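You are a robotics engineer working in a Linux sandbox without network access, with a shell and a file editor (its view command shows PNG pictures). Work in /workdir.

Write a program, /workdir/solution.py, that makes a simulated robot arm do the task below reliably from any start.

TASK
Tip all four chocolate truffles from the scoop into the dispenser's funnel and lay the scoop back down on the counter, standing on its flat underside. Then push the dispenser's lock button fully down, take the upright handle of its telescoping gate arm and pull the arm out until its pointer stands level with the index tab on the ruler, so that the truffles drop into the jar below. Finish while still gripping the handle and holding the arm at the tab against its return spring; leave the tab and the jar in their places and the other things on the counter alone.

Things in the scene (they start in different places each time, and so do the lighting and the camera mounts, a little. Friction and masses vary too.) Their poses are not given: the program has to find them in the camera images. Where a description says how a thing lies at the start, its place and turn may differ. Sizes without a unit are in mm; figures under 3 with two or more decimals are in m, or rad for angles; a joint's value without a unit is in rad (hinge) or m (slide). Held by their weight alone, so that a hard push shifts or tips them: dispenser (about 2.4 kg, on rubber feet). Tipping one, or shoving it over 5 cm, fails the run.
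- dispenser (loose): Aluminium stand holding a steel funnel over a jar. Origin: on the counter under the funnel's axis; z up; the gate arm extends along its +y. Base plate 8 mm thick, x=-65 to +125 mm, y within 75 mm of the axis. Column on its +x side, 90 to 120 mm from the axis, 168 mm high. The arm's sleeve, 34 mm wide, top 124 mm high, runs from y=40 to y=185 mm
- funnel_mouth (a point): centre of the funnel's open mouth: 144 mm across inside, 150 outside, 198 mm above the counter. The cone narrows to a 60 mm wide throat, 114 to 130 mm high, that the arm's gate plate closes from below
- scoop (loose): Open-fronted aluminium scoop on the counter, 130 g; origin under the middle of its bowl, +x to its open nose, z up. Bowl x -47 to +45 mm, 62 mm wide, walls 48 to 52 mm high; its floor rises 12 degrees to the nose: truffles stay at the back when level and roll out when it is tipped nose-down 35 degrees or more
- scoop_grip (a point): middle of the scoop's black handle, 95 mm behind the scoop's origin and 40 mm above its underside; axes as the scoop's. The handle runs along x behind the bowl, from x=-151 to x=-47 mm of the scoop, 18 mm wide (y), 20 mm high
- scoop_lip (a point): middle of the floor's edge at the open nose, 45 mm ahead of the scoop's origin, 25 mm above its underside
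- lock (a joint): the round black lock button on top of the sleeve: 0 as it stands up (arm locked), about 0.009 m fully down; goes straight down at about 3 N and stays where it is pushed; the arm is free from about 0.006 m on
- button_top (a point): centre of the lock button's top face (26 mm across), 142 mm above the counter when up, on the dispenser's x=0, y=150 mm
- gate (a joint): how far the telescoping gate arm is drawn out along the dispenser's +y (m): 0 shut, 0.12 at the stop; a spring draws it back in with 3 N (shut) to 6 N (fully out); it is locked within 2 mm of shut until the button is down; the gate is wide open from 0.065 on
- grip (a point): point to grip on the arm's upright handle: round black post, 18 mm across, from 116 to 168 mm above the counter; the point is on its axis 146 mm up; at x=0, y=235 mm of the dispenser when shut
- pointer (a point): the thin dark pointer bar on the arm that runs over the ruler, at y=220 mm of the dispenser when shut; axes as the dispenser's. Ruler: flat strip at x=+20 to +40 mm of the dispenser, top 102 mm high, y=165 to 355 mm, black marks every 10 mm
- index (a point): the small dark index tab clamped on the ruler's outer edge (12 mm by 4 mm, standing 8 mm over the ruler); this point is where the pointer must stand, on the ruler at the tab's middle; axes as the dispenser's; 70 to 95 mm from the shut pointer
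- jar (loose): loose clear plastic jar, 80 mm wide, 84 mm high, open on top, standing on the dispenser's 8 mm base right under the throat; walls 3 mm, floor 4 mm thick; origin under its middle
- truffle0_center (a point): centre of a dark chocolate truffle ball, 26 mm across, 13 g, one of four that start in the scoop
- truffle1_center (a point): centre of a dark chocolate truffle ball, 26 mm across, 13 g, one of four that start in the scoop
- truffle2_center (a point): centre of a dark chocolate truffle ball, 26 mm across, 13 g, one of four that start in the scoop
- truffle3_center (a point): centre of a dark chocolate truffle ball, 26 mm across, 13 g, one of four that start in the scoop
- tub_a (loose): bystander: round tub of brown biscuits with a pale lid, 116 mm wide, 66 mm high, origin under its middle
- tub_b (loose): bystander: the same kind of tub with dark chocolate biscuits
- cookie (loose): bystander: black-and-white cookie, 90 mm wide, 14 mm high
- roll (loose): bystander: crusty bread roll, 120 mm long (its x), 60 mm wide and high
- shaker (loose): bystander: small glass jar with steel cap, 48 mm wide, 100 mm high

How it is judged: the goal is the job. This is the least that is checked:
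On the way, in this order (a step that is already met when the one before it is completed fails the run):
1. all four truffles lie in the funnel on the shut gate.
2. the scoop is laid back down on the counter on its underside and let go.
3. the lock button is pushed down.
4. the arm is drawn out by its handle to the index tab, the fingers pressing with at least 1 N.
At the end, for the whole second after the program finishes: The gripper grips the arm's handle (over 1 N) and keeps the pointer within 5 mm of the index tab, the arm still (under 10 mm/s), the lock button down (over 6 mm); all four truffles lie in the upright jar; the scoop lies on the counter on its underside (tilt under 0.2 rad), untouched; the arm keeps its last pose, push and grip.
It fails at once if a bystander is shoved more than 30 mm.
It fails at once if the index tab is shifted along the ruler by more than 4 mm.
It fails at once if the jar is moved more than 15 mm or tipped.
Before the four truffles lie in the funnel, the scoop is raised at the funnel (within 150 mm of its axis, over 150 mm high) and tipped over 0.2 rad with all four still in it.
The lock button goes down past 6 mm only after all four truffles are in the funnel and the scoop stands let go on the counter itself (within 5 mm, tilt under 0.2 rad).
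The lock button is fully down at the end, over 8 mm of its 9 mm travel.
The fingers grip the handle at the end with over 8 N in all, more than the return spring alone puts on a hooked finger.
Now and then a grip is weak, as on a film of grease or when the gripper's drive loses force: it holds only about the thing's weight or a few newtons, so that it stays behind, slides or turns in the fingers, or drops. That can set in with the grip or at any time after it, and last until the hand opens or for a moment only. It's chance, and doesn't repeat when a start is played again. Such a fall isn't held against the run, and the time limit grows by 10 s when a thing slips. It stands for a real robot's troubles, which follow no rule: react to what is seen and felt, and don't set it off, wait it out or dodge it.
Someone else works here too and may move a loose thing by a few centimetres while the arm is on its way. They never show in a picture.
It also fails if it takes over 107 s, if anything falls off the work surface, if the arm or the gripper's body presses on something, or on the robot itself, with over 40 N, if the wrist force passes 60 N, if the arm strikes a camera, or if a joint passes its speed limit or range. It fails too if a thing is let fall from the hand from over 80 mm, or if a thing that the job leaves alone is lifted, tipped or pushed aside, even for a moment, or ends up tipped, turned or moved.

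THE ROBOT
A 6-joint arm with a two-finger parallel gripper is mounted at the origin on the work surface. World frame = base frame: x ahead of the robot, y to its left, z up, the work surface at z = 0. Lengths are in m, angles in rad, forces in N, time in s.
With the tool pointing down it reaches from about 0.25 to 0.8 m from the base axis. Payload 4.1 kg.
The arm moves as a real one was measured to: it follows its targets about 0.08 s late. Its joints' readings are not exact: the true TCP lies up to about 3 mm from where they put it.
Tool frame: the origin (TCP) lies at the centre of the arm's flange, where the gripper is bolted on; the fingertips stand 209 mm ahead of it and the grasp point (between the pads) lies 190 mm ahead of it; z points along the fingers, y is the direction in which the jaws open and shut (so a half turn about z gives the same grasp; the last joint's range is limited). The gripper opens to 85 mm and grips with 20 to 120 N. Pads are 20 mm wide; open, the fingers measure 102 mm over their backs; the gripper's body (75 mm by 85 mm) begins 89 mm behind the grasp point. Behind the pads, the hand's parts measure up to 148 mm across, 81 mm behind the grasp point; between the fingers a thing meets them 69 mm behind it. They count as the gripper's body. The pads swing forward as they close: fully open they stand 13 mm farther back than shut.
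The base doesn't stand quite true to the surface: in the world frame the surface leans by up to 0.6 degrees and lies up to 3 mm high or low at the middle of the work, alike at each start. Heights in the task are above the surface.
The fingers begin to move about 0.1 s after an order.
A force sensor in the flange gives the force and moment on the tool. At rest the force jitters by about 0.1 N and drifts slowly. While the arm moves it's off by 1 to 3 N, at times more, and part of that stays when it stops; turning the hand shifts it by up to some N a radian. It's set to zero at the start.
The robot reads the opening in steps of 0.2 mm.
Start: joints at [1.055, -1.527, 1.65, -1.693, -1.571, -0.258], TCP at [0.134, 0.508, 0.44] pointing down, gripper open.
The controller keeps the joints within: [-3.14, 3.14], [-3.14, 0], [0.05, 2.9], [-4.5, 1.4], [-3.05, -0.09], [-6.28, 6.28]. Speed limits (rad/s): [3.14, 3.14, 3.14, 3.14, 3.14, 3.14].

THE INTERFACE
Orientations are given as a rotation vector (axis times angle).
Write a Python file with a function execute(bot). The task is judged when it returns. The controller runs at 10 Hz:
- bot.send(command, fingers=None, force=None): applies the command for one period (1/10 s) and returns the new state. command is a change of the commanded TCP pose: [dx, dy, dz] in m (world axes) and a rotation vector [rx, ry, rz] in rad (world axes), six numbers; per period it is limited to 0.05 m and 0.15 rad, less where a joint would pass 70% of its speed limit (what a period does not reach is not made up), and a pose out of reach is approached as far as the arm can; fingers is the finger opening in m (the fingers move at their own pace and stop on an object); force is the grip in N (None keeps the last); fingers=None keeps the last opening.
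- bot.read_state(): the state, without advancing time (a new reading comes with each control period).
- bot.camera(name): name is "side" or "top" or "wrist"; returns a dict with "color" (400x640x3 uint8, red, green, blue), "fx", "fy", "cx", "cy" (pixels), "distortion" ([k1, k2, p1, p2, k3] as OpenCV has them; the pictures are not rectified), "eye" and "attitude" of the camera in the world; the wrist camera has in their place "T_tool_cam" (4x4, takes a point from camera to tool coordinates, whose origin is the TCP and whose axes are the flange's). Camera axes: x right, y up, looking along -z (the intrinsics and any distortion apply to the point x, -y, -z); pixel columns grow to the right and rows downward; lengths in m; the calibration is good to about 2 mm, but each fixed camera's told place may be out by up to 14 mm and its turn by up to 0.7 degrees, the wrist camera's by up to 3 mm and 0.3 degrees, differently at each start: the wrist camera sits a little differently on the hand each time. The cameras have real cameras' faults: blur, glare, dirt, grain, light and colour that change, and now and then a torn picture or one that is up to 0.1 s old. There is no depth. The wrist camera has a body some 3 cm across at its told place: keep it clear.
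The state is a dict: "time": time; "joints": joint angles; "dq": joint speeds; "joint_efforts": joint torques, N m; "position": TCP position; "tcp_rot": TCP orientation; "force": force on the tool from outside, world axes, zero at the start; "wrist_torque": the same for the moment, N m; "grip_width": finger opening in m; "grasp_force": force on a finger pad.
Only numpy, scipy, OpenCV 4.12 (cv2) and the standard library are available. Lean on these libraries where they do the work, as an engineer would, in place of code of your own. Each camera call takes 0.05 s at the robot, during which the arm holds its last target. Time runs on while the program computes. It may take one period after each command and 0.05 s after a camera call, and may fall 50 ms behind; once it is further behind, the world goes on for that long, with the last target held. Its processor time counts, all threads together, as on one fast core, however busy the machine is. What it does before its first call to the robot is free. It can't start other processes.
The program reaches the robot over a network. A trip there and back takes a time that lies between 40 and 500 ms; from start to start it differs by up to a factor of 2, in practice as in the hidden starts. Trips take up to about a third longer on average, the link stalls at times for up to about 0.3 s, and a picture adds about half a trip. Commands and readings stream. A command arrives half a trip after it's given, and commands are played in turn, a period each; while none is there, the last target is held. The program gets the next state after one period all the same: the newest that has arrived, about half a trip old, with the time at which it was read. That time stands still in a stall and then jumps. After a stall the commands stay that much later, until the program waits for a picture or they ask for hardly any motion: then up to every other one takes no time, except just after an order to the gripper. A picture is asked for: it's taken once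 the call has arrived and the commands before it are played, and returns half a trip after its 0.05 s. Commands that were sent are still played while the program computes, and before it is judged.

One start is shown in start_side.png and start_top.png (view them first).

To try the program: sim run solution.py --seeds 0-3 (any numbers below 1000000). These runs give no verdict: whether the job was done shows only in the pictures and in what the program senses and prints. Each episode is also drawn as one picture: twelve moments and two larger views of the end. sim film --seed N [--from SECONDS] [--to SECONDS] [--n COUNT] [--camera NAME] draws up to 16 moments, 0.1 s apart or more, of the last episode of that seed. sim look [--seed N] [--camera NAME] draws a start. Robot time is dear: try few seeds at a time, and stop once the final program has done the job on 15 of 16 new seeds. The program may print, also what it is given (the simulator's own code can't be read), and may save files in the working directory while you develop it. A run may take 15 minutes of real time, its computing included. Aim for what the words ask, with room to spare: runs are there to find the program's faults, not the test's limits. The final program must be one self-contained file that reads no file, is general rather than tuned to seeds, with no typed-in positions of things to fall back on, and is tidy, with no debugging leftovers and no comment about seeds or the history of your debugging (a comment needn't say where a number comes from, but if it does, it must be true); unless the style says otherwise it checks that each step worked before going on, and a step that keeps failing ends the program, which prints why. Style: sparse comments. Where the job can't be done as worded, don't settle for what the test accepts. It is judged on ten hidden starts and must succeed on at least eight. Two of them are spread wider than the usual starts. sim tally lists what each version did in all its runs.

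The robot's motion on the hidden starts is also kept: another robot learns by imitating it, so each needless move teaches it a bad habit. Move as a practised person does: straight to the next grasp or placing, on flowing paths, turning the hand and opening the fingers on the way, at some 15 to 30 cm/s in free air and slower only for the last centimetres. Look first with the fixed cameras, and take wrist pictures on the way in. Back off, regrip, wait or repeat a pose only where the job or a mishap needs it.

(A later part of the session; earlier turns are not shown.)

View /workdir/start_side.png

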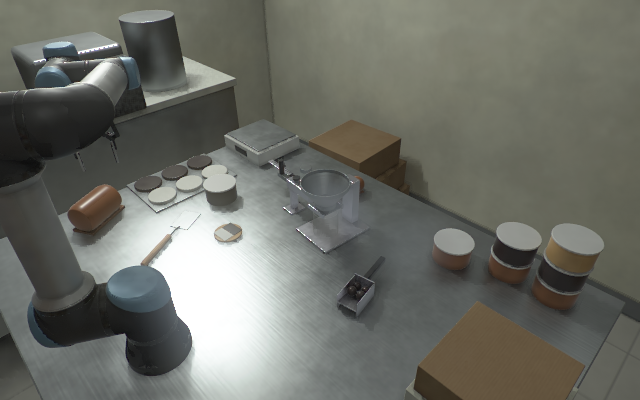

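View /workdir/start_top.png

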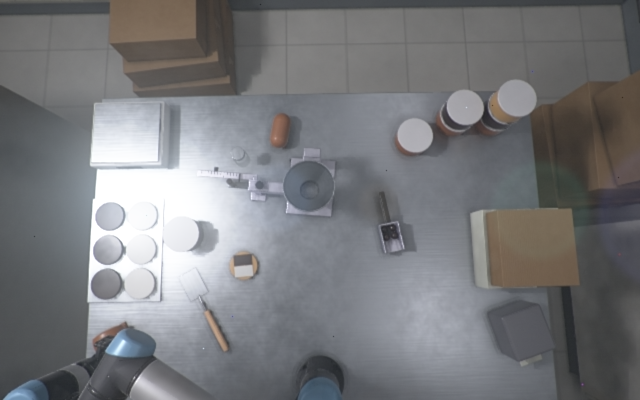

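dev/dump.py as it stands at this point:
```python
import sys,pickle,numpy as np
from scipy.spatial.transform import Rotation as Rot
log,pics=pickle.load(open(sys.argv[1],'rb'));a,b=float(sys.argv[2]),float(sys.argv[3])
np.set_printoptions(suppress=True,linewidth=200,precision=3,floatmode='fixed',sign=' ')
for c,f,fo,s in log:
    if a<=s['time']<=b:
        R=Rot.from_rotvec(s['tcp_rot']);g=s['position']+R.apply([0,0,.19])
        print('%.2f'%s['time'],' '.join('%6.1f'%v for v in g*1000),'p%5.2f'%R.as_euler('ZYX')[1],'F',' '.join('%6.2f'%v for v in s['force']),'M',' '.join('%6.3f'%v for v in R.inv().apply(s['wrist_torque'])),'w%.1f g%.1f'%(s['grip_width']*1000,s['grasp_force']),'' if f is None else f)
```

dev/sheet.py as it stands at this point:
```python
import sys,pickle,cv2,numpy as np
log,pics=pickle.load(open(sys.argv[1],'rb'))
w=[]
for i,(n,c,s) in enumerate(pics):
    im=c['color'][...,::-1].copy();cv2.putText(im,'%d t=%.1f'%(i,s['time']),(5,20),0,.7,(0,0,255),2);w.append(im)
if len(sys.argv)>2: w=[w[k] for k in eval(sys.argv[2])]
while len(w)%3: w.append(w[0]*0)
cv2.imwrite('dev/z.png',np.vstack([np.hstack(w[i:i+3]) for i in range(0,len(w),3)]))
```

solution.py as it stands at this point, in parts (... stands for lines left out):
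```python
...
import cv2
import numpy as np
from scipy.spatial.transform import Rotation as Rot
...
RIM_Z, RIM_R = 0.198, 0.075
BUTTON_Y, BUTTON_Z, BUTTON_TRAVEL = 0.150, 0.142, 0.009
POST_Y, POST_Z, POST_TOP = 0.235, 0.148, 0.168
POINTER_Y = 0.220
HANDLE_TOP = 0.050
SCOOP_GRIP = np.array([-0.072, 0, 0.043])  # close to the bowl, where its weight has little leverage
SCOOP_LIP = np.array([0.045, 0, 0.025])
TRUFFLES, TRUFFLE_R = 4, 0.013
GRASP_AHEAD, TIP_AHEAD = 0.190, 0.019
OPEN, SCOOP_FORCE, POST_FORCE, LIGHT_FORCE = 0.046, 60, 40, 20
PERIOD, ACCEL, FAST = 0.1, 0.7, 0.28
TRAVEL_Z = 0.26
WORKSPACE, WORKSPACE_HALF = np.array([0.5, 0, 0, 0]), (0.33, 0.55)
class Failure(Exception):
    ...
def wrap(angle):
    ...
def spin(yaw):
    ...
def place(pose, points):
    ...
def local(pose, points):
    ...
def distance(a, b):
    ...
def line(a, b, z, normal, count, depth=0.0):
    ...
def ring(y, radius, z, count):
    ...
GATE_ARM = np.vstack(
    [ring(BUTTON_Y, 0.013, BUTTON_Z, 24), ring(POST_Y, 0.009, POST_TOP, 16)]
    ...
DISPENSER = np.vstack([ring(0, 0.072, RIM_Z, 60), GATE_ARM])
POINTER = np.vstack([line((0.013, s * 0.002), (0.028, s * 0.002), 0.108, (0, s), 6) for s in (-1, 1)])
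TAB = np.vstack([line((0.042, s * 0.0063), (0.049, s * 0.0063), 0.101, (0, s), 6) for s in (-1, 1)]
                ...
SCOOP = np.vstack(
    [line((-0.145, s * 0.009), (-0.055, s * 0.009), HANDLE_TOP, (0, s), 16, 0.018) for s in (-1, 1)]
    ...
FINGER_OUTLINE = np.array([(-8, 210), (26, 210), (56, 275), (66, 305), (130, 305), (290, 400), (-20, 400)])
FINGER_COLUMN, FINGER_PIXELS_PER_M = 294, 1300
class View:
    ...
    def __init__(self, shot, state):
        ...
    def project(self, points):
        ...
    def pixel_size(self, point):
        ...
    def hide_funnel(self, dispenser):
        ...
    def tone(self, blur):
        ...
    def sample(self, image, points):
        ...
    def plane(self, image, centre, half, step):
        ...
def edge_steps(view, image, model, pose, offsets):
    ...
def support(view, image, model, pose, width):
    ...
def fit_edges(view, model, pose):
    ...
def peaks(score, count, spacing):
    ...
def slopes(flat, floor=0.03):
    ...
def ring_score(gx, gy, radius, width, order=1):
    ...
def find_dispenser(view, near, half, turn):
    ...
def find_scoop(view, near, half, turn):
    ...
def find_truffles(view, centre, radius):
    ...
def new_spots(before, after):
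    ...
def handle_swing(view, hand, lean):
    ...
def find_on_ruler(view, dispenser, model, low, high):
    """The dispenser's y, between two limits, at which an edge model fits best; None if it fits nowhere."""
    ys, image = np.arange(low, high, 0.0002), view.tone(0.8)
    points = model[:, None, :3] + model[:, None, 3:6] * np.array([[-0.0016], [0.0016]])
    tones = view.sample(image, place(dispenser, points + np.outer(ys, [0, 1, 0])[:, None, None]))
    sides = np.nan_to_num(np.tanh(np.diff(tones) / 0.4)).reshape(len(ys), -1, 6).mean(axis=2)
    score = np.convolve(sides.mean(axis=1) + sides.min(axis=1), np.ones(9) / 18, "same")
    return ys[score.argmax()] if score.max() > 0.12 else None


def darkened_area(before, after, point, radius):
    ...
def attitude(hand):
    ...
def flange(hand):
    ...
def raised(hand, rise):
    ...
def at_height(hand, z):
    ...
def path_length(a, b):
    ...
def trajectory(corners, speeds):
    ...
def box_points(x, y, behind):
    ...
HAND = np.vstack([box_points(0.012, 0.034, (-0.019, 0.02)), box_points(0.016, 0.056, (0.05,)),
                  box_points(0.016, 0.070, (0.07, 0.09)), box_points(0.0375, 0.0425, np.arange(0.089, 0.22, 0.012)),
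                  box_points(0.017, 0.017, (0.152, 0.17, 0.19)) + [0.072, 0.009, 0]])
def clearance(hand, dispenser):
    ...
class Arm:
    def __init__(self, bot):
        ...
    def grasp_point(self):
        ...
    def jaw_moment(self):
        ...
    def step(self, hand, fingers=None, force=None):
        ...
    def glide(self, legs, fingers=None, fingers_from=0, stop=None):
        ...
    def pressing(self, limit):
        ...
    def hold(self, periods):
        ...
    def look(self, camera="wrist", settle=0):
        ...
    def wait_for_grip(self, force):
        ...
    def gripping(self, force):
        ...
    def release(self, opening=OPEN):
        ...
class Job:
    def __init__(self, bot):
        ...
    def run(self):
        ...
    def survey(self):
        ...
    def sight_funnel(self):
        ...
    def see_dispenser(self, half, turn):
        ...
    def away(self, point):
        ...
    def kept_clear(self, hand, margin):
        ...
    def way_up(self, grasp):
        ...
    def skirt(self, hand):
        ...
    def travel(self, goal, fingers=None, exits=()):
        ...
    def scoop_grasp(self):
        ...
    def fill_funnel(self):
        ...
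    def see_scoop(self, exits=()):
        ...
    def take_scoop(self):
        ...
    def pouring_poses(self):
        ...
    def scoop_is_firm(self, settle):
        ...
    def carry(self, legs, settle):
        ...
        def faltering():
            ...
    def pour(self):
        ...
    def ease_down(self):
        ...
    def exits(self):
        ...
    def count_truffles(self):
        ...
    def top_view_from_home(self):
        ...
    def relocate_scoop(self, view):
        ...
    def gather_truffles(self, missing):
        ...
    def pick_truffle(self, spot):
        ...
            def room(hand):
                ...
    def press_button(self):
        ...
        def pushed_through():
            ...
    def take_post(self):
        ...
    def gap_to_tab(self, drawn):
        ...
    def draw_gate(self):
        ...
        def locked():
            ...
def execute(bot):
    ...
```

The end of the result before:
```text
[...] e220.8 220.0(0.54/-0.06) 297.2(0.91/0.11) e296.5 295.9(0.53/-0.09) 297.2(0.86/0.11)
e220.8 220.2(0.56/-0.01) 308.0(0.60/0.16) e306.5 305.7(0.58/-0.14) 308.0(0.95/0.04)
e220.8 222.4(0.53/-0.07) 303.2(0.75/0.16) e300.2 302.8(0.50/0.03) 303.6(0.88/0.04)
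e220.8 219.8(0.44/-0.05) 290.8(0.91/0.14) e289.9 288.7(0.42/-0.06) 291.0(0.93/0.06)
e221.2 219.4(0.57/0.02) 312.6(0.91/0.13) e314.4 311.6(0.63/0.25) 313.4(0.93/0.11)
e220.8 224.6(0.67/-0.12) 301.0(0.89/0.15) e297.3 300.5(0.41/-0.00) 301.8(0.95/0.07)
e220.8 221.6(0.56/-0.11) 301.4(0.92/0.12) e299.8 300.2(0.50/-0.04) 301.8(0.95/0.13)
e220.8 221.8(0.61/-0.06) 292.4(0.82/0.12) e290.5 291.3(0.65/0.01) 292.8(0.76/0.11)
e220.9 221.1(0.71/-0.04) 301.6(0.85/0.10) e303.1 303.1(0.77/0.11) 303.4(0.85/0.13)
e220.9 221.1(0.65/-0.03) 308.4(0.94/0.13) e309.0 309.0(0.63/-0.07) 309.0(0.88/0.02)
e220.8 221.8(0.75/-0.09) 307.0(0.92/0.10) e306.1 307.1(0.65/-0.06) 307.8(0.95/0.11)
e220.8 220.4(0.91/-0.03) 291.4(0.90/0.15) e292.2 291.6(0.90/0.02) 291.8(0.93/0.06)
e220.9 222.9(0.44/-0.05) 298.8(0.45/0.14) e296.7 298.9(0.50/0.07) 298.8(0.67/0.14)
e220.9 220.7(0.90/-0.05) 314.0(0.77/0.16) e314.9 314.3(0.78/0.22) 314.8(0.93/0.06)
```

```bash
cd /workdir; sed -i 's/if score.max() > 0.12 else None/if score.max() > 0.22 else None/' solution.py
cat > dev/inj.py <<'E'
_send=_Rec.send
def _inj(s,c,fingers=None,force=None):
    st=s.log[-1][3] if s.log else s.b.read_state()
    R=Rot.from_rotvec(st['tcp_rot']);z=(st['position']+R.apply([0,0,.19]))[2];pitch=R.as_euler('ZYX')[1]
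    if not hasattr(s,'todo'): s.todo=list(PLAN);s.weak=None;s.tipped=False
    s.tipped|=pitch<-.6
    if s.weak and fingers is not None and fingers>.03: s.weak=None
    if s.todo and not s.weak and st['grasp_force']>30 and fingers is None and s.todo[0][1](z,pitch,s.tipped,np.array(c),st):
        s.weak=s.todo.pop(0)[0];fingers=WEAKW;print('INJECT',s.weak,st['time'])
    return _fake(s,_send(s,c,fingers,force))
def _fake(s,st):
    return dict(st,grasp_force=60.,grip_width=.0143) if getattr(s,'weak',None)=='grease' and st['grip_width']>.008 else st
_Rec.send=_inj
_Rec.read_state=lambda s:_fake(s,s.b.read_state())
WEAKW=0.0178
E
mk(){ cat solution.py dev/wrap.py dev/inj.py > dev/inj_$1.py; echo "PLAN=$2" >> dev/inj_$1.py; }
mk A "[('drive',lambda z,p,t,c,s:z>.07)]"
mk B "[('grease',lambda z,p,t,c,s:True),('drive',lambda z,p,t,c,s:t and p>-.1 and z>.2),('drive',lambda z,p,t,c,s:t and .14<z<.16 and c[1]>.01 and abs(c[2])<.001)]"
mk C "[('grease',lambda z,p,t,c,s:p<-.2)]"
(sim run dev/inj_A.py --seeds 30 > dev/A.txt; sim run dev/inj_B.py --seeds 31 > dev/B.txt; sim run dev/inj_C.py --seeds 32 > dev/C.txt); cat dev/[ABC].txt; sim tally | tail -4
```

```text
seed 30: stopped at 43.52 s: the force at the wrist passed 60 N (43.52 s, 0.23 s of it while the program computed)
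  peaks (forces smoothed over 0.04 s; joint_speed as a share of its limit): {'wrist_N': 62.64, 'joint_speed': 0.3}
  printed:
    INJECT drive 7.5167
    swing inf
    swing inf
    pour: slipped
    count 0
    count 0
    count 0
    spots [[ 0.395 -0.275  0.013]
     [ 0.378 -0.238  0.013]
     [ 0.678 -0.3    0.013]
     [ 0.628 -0.298  0.013]
     [ 0.648 -0.3    0.013]]
seed 30 drawn, picture: /workdir/pics/film_36_30.png
1 run
seed 31: ran (102.25 s, 0.31 s of it while the program computed)
  peaks (forces smoothed over 0.04 s; joint_speed as a share of its limit): {'wrist_N': 36.04, 'joint_speed': 0.39}
  printed:
    INJECT grease 7.5083
    pour: slipped
    count 0
    count 0
    count 0
    spots [[ 0.18  -0.27   0.013]
     [ 0.195 -0.238  0.013]
     [ 0.288 -0.25   0.013]
     [ 0.277 -0.223  0.013]]
    swing -0.03999999999999995
    INJECT drive 72.4667
    swing 0.5600000000000002
    swing 0.5600000000000002
    pour: slipped
    count 4
    count 4
    pressed -0.012816210313767479 0
    ruler 0.22080000000000027 0.314399999999996
    INJECT drive 96.025
    the grip on the handle is weak: gripping again
    ruler 0.3135359999999948 0.3155999999999959
    ruler 0.3154206399999959 0.3155999999999959
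    area 0.0
    ruler 0.3154206399999959 0.3153999999999959
    area 0.0
    ruler 0.3154206399999959 0.3153999999999959
    area 0.0
    Stopped: could not confirm the pointer at the tab with the truffles in the jar
    LOG /workdir/data/run_154889_984.pkl
seed 31 drawn, picture: /workdir/pics/film_37_31.png
1 run
seed 32: ran (41.0 s, 0.23 s of it while the program computed)
  peaks (forces smoothed over 0.04 s; joint_speed as a share of its limit): {'wrist_N': 12.44, 'joint_speed': 0.35}
  printed:
    INJECT grease 14.0583
    swing 0.32000000000000006
    swing 0.32000000000000006
    pour: slipped
    count 4
    count 4
    pressed -0.01281935929268585 0
    ruler 0.22100000000000028 0.31119999999999637
    ruler 0.311701999999995 0.3117999999999963
    area 8.963426822342674
    Done: the truffles are in the jar and the pointer is 0.1 mm from the tab.
    LOG /workdir/data/run_155405_697.pkl
seed 32 drawn, picture: /workdir/pics/film_38_32.png
1 run
version 11, dev/inj_A.py: 1 runs, on seeds 30; peak wrist force 63 N, highest fall 129 mm, largest shift of a thing to be left alone 0 mm
version 12, dev/inj_B.py: 1 runs, on seeds 31; peak wrist force 36 N, highest fall 85 mm, largest shift of a thing to be left alone 2 mm
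version 13, dev/inj_C.py: 1 runs, on seeds 32; peak wrist force 12 N, highest fall 89 mm, largest shift of a thing to be left alone 2 mm
The program as it stands hasn't run.
```

View /workdir/pics/film_36_30.png

View /workdir/pics/film_37_31.png

```bash
cd /workdir; python3 dev/dump.py data/run_154889_984.pkl 6.8 9.5; python3 - <<'E'
import pickle
log,pics=pickle.load(open('data/run_154889_984.pkl','rb'))
print([(i,n,round(s['time'],1)) for i,(n,c,s) in enumerate(pics)])
print([(round(s['time'],1),f) for c,f,fo,s in log if f is not None])
import numpy as np
F=np.array([s['force'][2] for c,f,fo,s in log]);print([(round(log[i][3]['time'],1),round(F[i])) for i in np.where(abs(F)>10)[0]])
E
sim film --seed 30 --from 40.5 --to 43.5 --n 12 --camera wrist; sim film --seed 30 --from 7.4 --to 15 --n 16 --camera side
```

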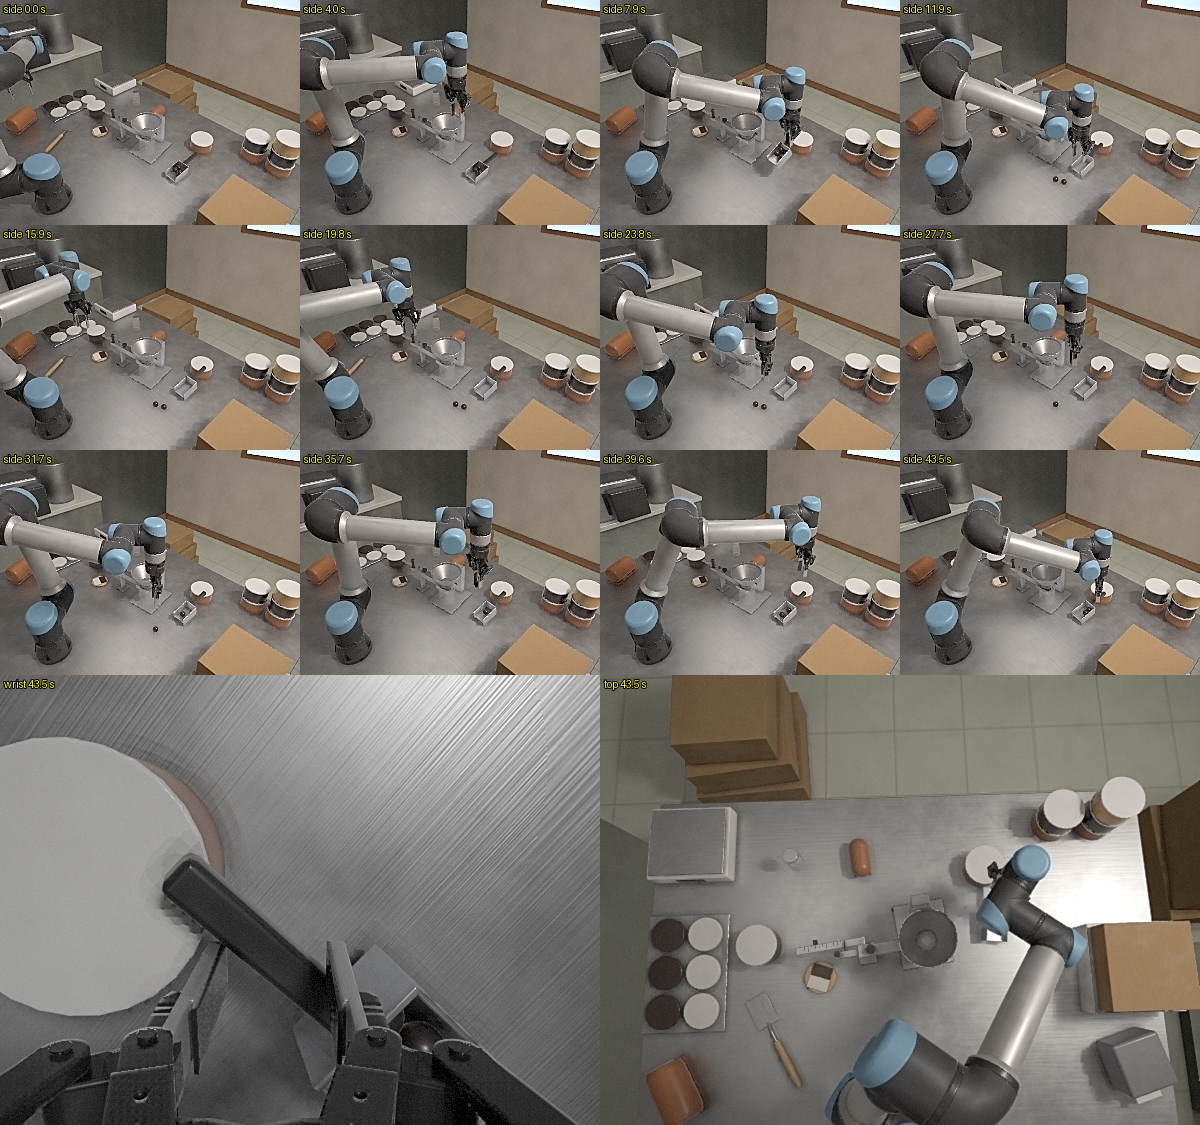

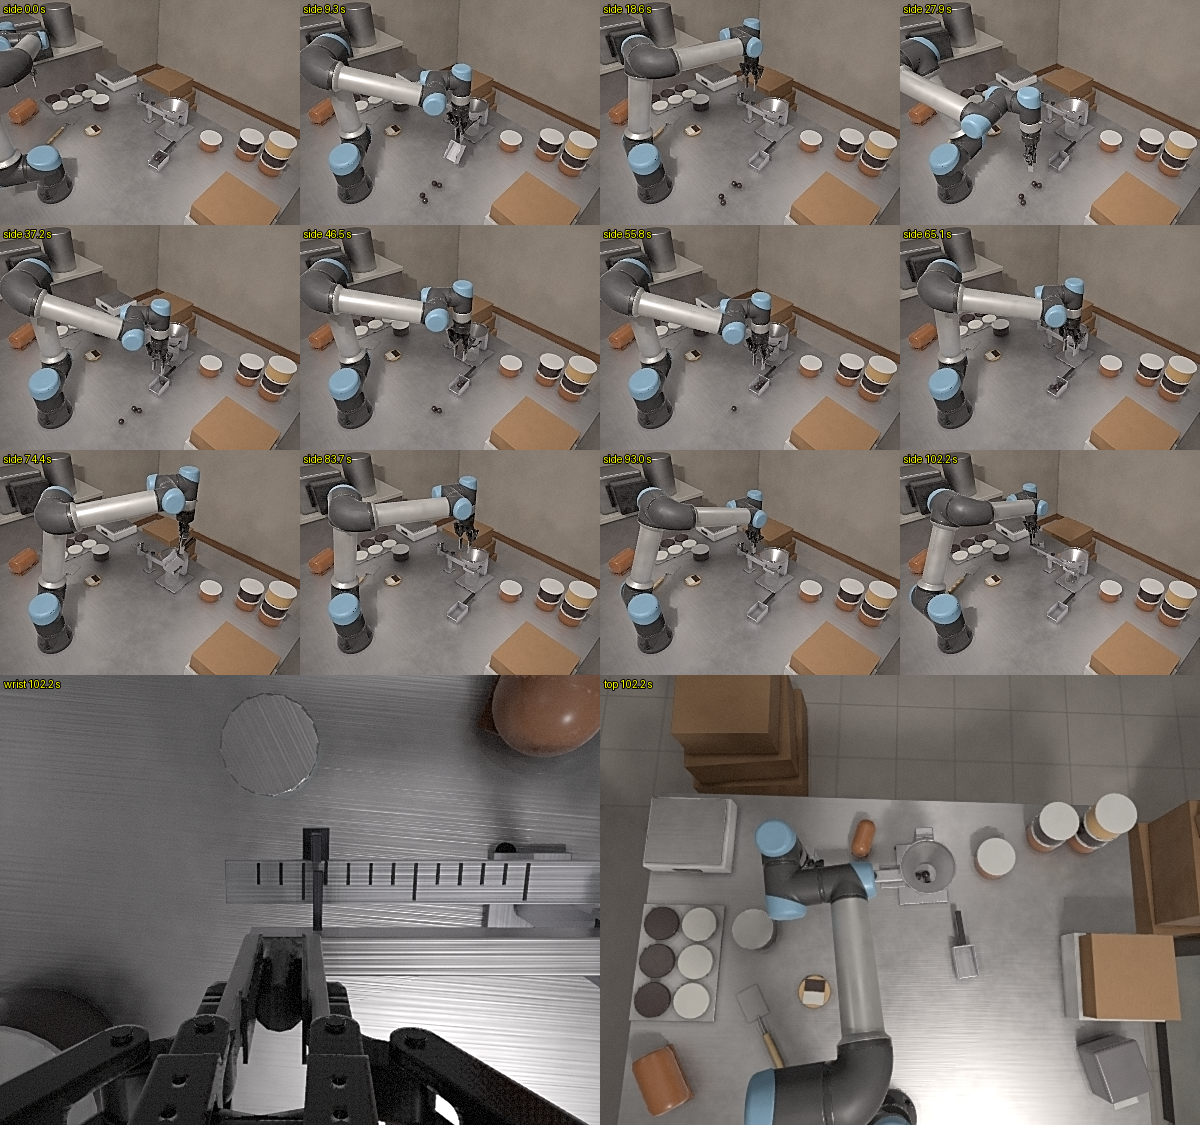

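```text
6.83  517.5 -197.1   48.7 p 0.00 F   1.25  -4.45  -0.61 M -0.049 -0.004 -0.077 w45.9 g0.0 0.0
7.51  517.7 -197.3   43.3 p-0.00 F   0.79  -3.72   4.65 M  0.107 -0.256 -0.063 w14.5 g60.6 
7.61  517.6 -197.3   43.4 p-0.00 F   0.91  -4.26   2.46 M -0.045 -0.207 -0.078 w14.5 g60.4 0.0178
7.71  517.4 -197.1   45.5 p 0.00 F   1.40  -3.78  -2.31 M -0.033  0.103 -0.067 w14.5 g60.0 
7.80  517.4 -197.1   50.2 p 0.00 F   1.36  -3.98  -1.99 M -0.040  0.049 -0.062 w17.2 g14.3 
7.91  517.4 -197.1   57.5 p 0.00 F   1.31  -3.23  -2.61 M -0.018  0.021 -0.071 w17.8 g3.2 
8.01  517.4 -197.0   67.9 p 0.00 F   1.73  -3.23  -1.89 M -0.028  0.018 -0.056 w17.8 g3.2 
8.10  517.4 -197.1   82.7 p 0.00 F   0.75  -3.17  -2.83 M -0.028  0.040 -0.058 w17.8 g3.2 
8.21  517.5 -197.3  106.8 p 0.00 F   0.78  -4.82   2.34 M -0.017  0.132 -0.057 w17.8 g3.3 
8.30  515.9 -197.7  116.3 p-0.00 F   1.27  -3.48  -0.70 M -0.039  0.174 -0.068 w17.8 g3.3 
8.41  509.7 -198.3  121.8 p 0.00 F   2.00  -3.81  -2.16 M -0.043  0.174 -0.064 w17.8 g3.4 
8.47  504.0 -199.2  127.3 p 0.00 F   0.60  -3.95  -1.67 M -0.040  0.092 -0.073 w17.8 g3.4 
8.60  491.8 -201.2  139.7 p 0.00 F  -0.26  -4.45   0.69 M -0.021 -0.292 -0.067 w17.8 g3.4 
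8.71  485.1 -202.2  146.3 p 0.00 F   0.87  -4.21  -2.64 M -0.026  0.150 -0.053 w17.8 g3.4 
8.81  475.5 -203.7  155.9 p 0.00 F   0.99  -3.67  -2.14 M -0.046  0.037 -0.059 w17.8 g3.4 
8.89  467.1 -205.1  164.4 p 0.00 F   0.70  -3.22  -0.70 M -0.041  0.035 -0.066 w17.8 g3.4 
8.89  467.1 -205.1  164.4 p 0.00 F   0.70  -3.22  -0.70 M -0.041  0.035 -0.066 w17.8 g3.4 
8.89  467.1 -205.1  164.4 p 0.00 F   0.70  -3.22  -0.70 M -0.041  0.035 -0.066 w17.8 g3.4 
9.21  442.0 -209.1  189.8 p-0.00 F   1.47  -3.00  -0.92 M -0.049 -0.058 -0.061 w17.8 g3.4 
9.31  440.5 -209.2  190.9 p 0.00 F   1.65  -3.54  -1.65 M -0.036  0.068 -0.068 w17.8 g3.4 
9.40  438.8 -209.5  192.7 p 0.00 F   1.08  -3.78  -1.18 M -0.044 -0.004 -0.061 w17.8 g3.4 
9.50  438.6 -209.5  192.6 p-0.00 F   1.19  -3.68  -1.02 M -0.020  0.024 -0.068 w17.8 g3.4 
[(0, 'top', 0.2), (1, 'wrist', 4.0), (2, 'wrist', 5.7), (3, 'wrist', 7.1), (4, 'top', 7.4), (5, 'wrist', 17.1), (6, 'wrist', 17.5), (7, 'wrist', 17.9), (8, 'top', 21.3), (9, 'wrist', 25.6), (10, 'wrist', 28.6), (11, 'wrist', 39.6), (12, 'wrist', 48.3), (13, 'wrist', 57.8), (14, 'wrist', 65.7), (15, 'wrist', 67.1), (16, 'top', 67.4), (17, 'wrist', 71.3), (18, 'wrist', 73.3), (19, 'wrist', 73.6), (20, 'wrist', 84.5), (21, 'top', 87.8), (22, 'wrist', 91.4), (23, 'side', 95.5), (24, 'wrist', 95.8), (25, 'wrist', 98.5), (26, 'wrist', 99.0), (27, 'side', 99.3), (28, 'wrist', 99.7), (29, 'side', 100.0), (30, 'wrist', 100.4), (31, 'side', 100.7)]
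[(0.4, 0.046), (4.1, 0.046), (6.8, 0.0), (7.6, 0.0178), (13.9, 0.046), (21.5, 0.046), (25.7, 0.04), (30.7, 0.0), (36.0, 0.033), (36.4, 0.04), (40.9, 0.0), (45.2, 0.033), (45.5, 0.04), (50.0, 0.0), (54.5, 0.033), (54.9, 0.04), (59.1, 0.0), (63.0, 0.033), (63.3, 0.046), (66.8, 0.0), (72.6, 0.0178), (81.6, 0.046), (91.5, 0.0), (93.7, 0.046), (95.1, 0.0), (96.1, 0.0178), (96.8, 0.036), (97.7, 0.0)]
[(63.0, 40), (63.1, 30), (93.5, 12), (93.6, 13), (93.7, 12)]
picture: /workdir/pics/part_3_30.png
picture: /workdir/pics/part_4_30.png
```

View /workdir/pics/part_4_30.png

```bash
cd /workdir; python3 dev/sheet.py data/run_154889_984.pkl "[8,10,13,14,18,20,23,26,31]"; python3 - <<'E'
import cv2,pickle,numpy as np
log,pics=pickle.load(open('data/run_154889_984.pkl','rb'))
z=cv2.imread('dev/z.png')
c=np.hstack([cv2.resize(pics[k][1]['color'][170:270,300:460,::-1],None,fx=4,fy=4,interpolation=cv2.INTER_CUBIC) for k in (23,27,31)])
cv2.imwrite('dev/z.png',np.vstack([z,c]))
E
```

View /workdir/dev/z.png

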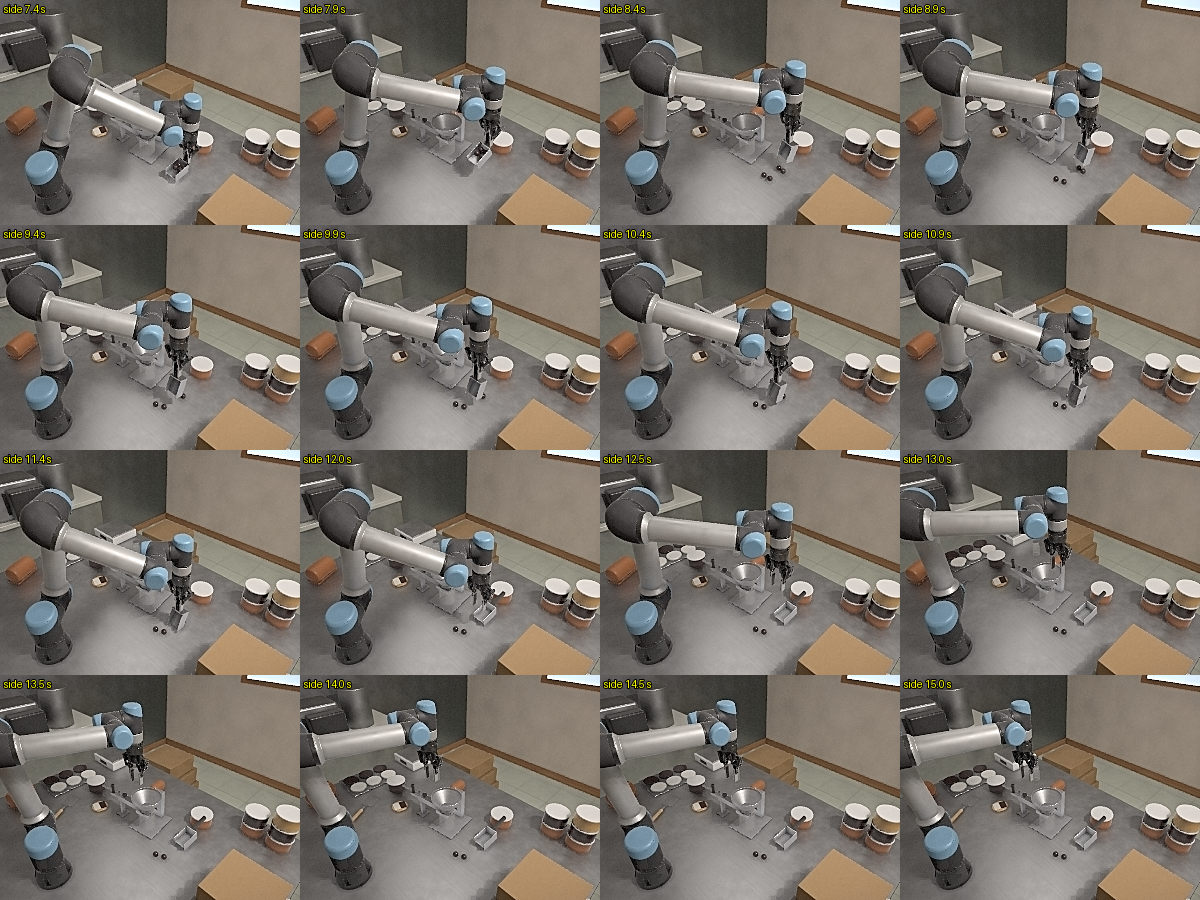

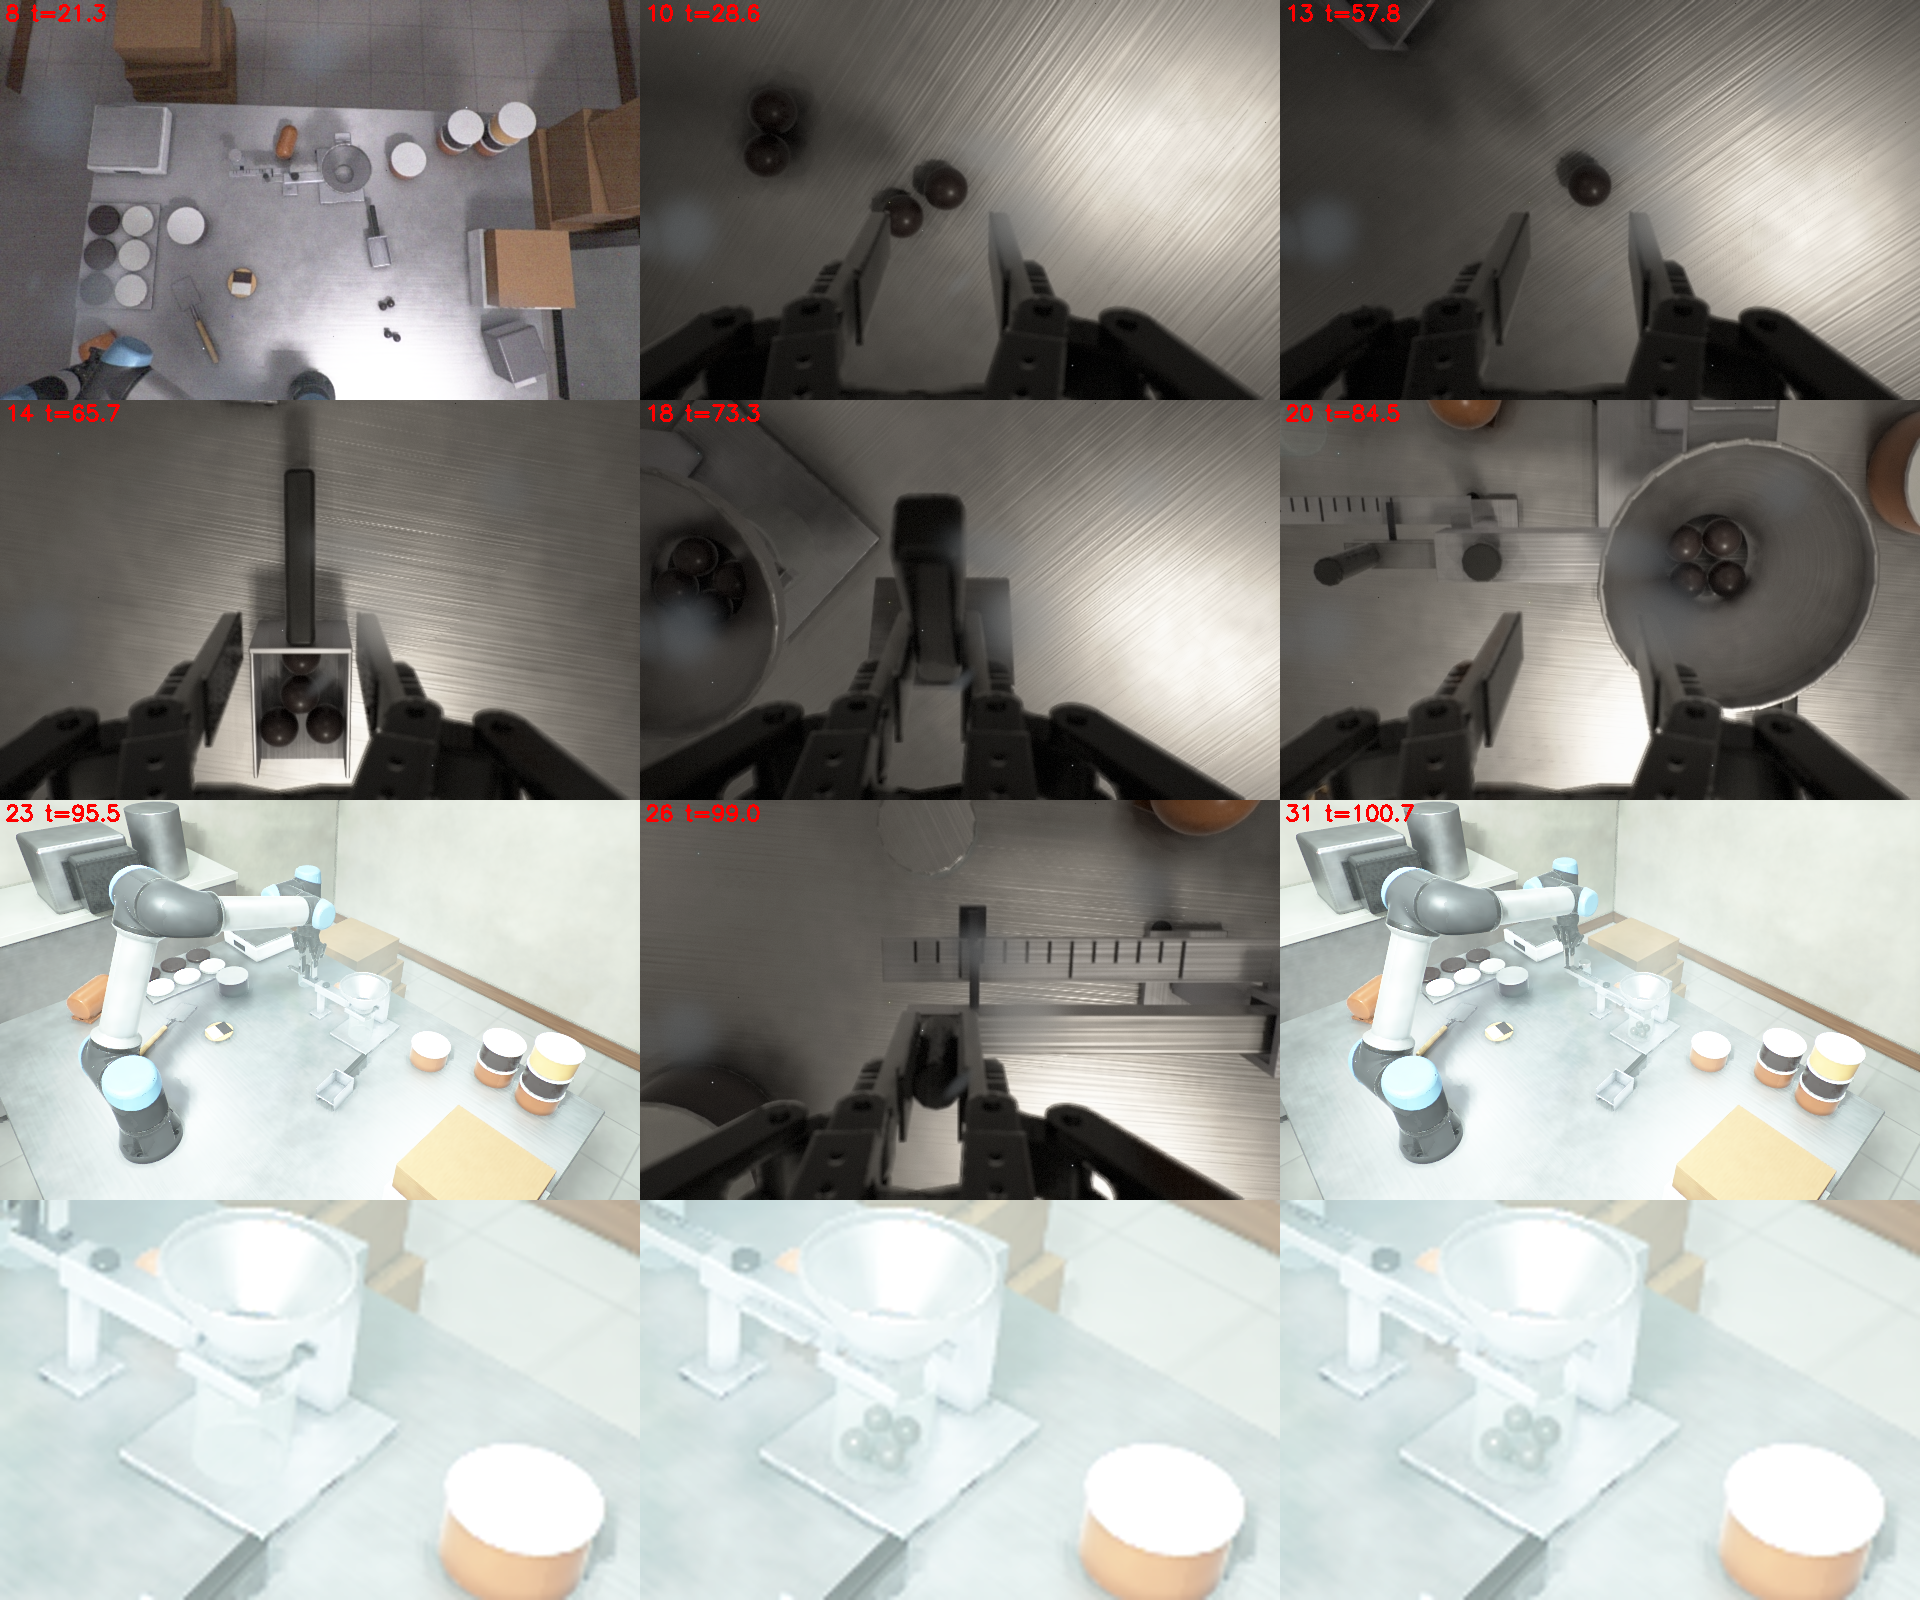

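```bash
cd /workdir; cat > dev/t_mv.py <<'E'
import sys,time,pickle,glob;sys.path.insert(0,'.')
from solution import *
np.set_printoptions(precision=0,suppress=True)
ims=[]
for f in sorted(glob.glob('data/run_*')):
    log,pics=pickle.load(open(f,'rb'));V=lambda k:View(*pics[k][1:])
    T=[i for i,p in enumerate(pics) if p[0]=='top']
    d,a=find_dispenser(V(0),WORKSPACE,WORKSPACE_HALF,np.pi);d[2]=0
    c,b=find_scoop(V(0).hide_funnel(d),WORKSPACE,WORKSPACE_HALF,np.pi);c[2]=0
    d1,a1=find_dispenser(V(1),d,(.06,.06),0);c1,b1=find_scoop(V(2).hide_funnel(d1),c,(.06,.06),.48)
    d3,a3=find_dispenser(V(T[1]),d,(.06,.06),.15)
    print(f[9:],'%.2f %.2f %.2f %.2f %.2f'%(a,b,a1,b1,a3),(d-d1)[:2]*1e3,((d-d1)-(c-c1))[:2]*1e3,(d3-d)[:2]*1e3)
    g=lambda k:cv2.cvtColor(pics[k][1]['color'],cv2.COLOR_RGB2GRAY)[80:320,140:480].astype(float)
    A,B=g(0),g(T[1]);B*=np.median(A)/np.median(B);ims.append(np.dstack([A,B,B]).clip(0,255).astype(np.uint8))
while len(ims)%6: ims.append(ims[0]*0)
cv2.imwrite('dev/z.png',np.vstack([np.hstack(ims[i:i+6]) for i in range(0,len(ims),6)]))
E
python3 dev/t_mv.py
```

View /workdir/dev/z.png

```text
142932_716.pkl 0.77 0.72 0.92 0.97 0.76 [10.  3.] [2. 2.] [0. 0.]
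144260_945.pkl 0.72 0.64 0.88 0.82 0.69 [14.  4.] [-1. -1.] [0. 0.]
144275_39.pkl 0.78 0.68 0.86 0.99 0.73 [ 2. -8.] [0. 3.] [-0. -0.]
144288_411.pkl 0.64 0.63 0.83 0.82 0.66 [-9. 16.] [ 3. -3.] [ 1. -1.]
144292_22.pkl 0.64 0.60 0.73 0.92 0.63 [1. 2.] [ 1. -2.] [ 0. -0.]
144766_454.pkl 0.81 0.65 0.93 0.79 0.76 [-4.  2.] [ 2. -2.] [-0. -0.]
144784_107.pkl 0.84 0.63 0.80 0.73 0.82 [-9.  3.] [ 5. -1.] [-1. -0.]
144792_134.pkl 0.84 0.59 0.72 0.80 0.77 [-3. -0.] [-0.  4.] [-1.  0.]
144798_107.pkl 0.83 0.69 0.88 0.94 0.83 [-1. -1.] [-2.  2.] [ 0. -0.]
145013_357.pkl 0.73 0.64 0.69 0.96 0.67 [ 1. -7.] [ 0. -1.] [-1. -0.]
145029_51.pkl 0.75 0.62 0.83 0.88 0.72 [13.  8.] [2. 0.] [0. 0.]
145050_54.pkl 0.85 0.59 0.92 0.96 0.77 [ 1. -0.] [ 2. -1.] [-0. -0.]
145064_253.pkl 0.59 0.53 0.15 0.34 0.57 [-128.   92.] [-141.   93.] [-2. -1.]
149640_253.pkl 0.59 0.53 0.72 0.76 0.68 [-10.   3.] [ 3. -1.] [-2. -1.]
149658_898.pkl 0.69 0.63 0.67 0.95 0.70 [-3. 11.] [-2. -1.] [-0.  0.]
149661_796.pkl 0.70 0.55 0.89 0.81 0.70 [ 8. -1.] [-1.  4.] [0. 0.]
150075_39.pkl 0.78 0.68 0.87 0.98 0.74 [ 2. -8.] [0. 3.] [-0. -0.]
150076_945.pkl 0.72 0.64 0.92 0.70 0.69 [14.  4.] [-1.  1.] [0. 0.]
150083_411.pkl 0.64 0.63 0.83 0.86 0.67 [-9. 16.] [ 3. -3.] [ 1. -0.]
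150094_22.pkl 0.64 0.60 0.73 0.94 0.60 [1. 2.] [ 2. -2.] [-0. -0.]
150665_820.pkl 0.68 0.70 0.89 0.99 0.67 [11. 12.] [-0.  2.] [-0.  0.]
150676_446.pkl 0.79 0.64 0.88 0.89 0.80 [2. 4.] [0. 2.] [0. 0.]
150685_556.pkl 0.69 0.57 0.86 0.94 0.64 [-3. 21.] [-4.  9.] [-0.  0.]
151024_649.pkl 0.81 0.61 0.80 0.95 0.76 [-8. -8.] [1. 2.] [ 1. -1.]
151085_428.pkl 0.77 0.59 0.79 0.66 0.76 [5. 8.] [-0. -4.] [-1. -1.]
151128_923.pkl 0.85 0.47 0.77 0.84 0.82 [-16.  13.] [ 3. -1.] [ 0. -0.]
152038_243.pkl 0.80 0.56 0.62 0.93 0.72 [-1. -8.] [1. 7.] [ 0. -1.]
152039_601.pkl 0.74 0.72 0.71 0.92 0.75 [-3. -2.] [1. 2.] [0. 0.]
152043_111.pkl 0.80 0.60 0.73 0.94 0.76 [10. 12.] [-0. -4.] [ 1. -0.]
152123_158.pkl 0.76 0.72 0.93 0.89 0.75 [11. 13.] [0. 3.] [0. 0.]
154889_984.pkl 0.73 0.53 0.76 0.81 0.64 [14.  7.] [1. 3.] [-2. -1.]
155405_697.pkl 0.78 0.76 0.83 0.97 0.78 [-1. 23.] [1. 2.] [ 0. -0.]
```

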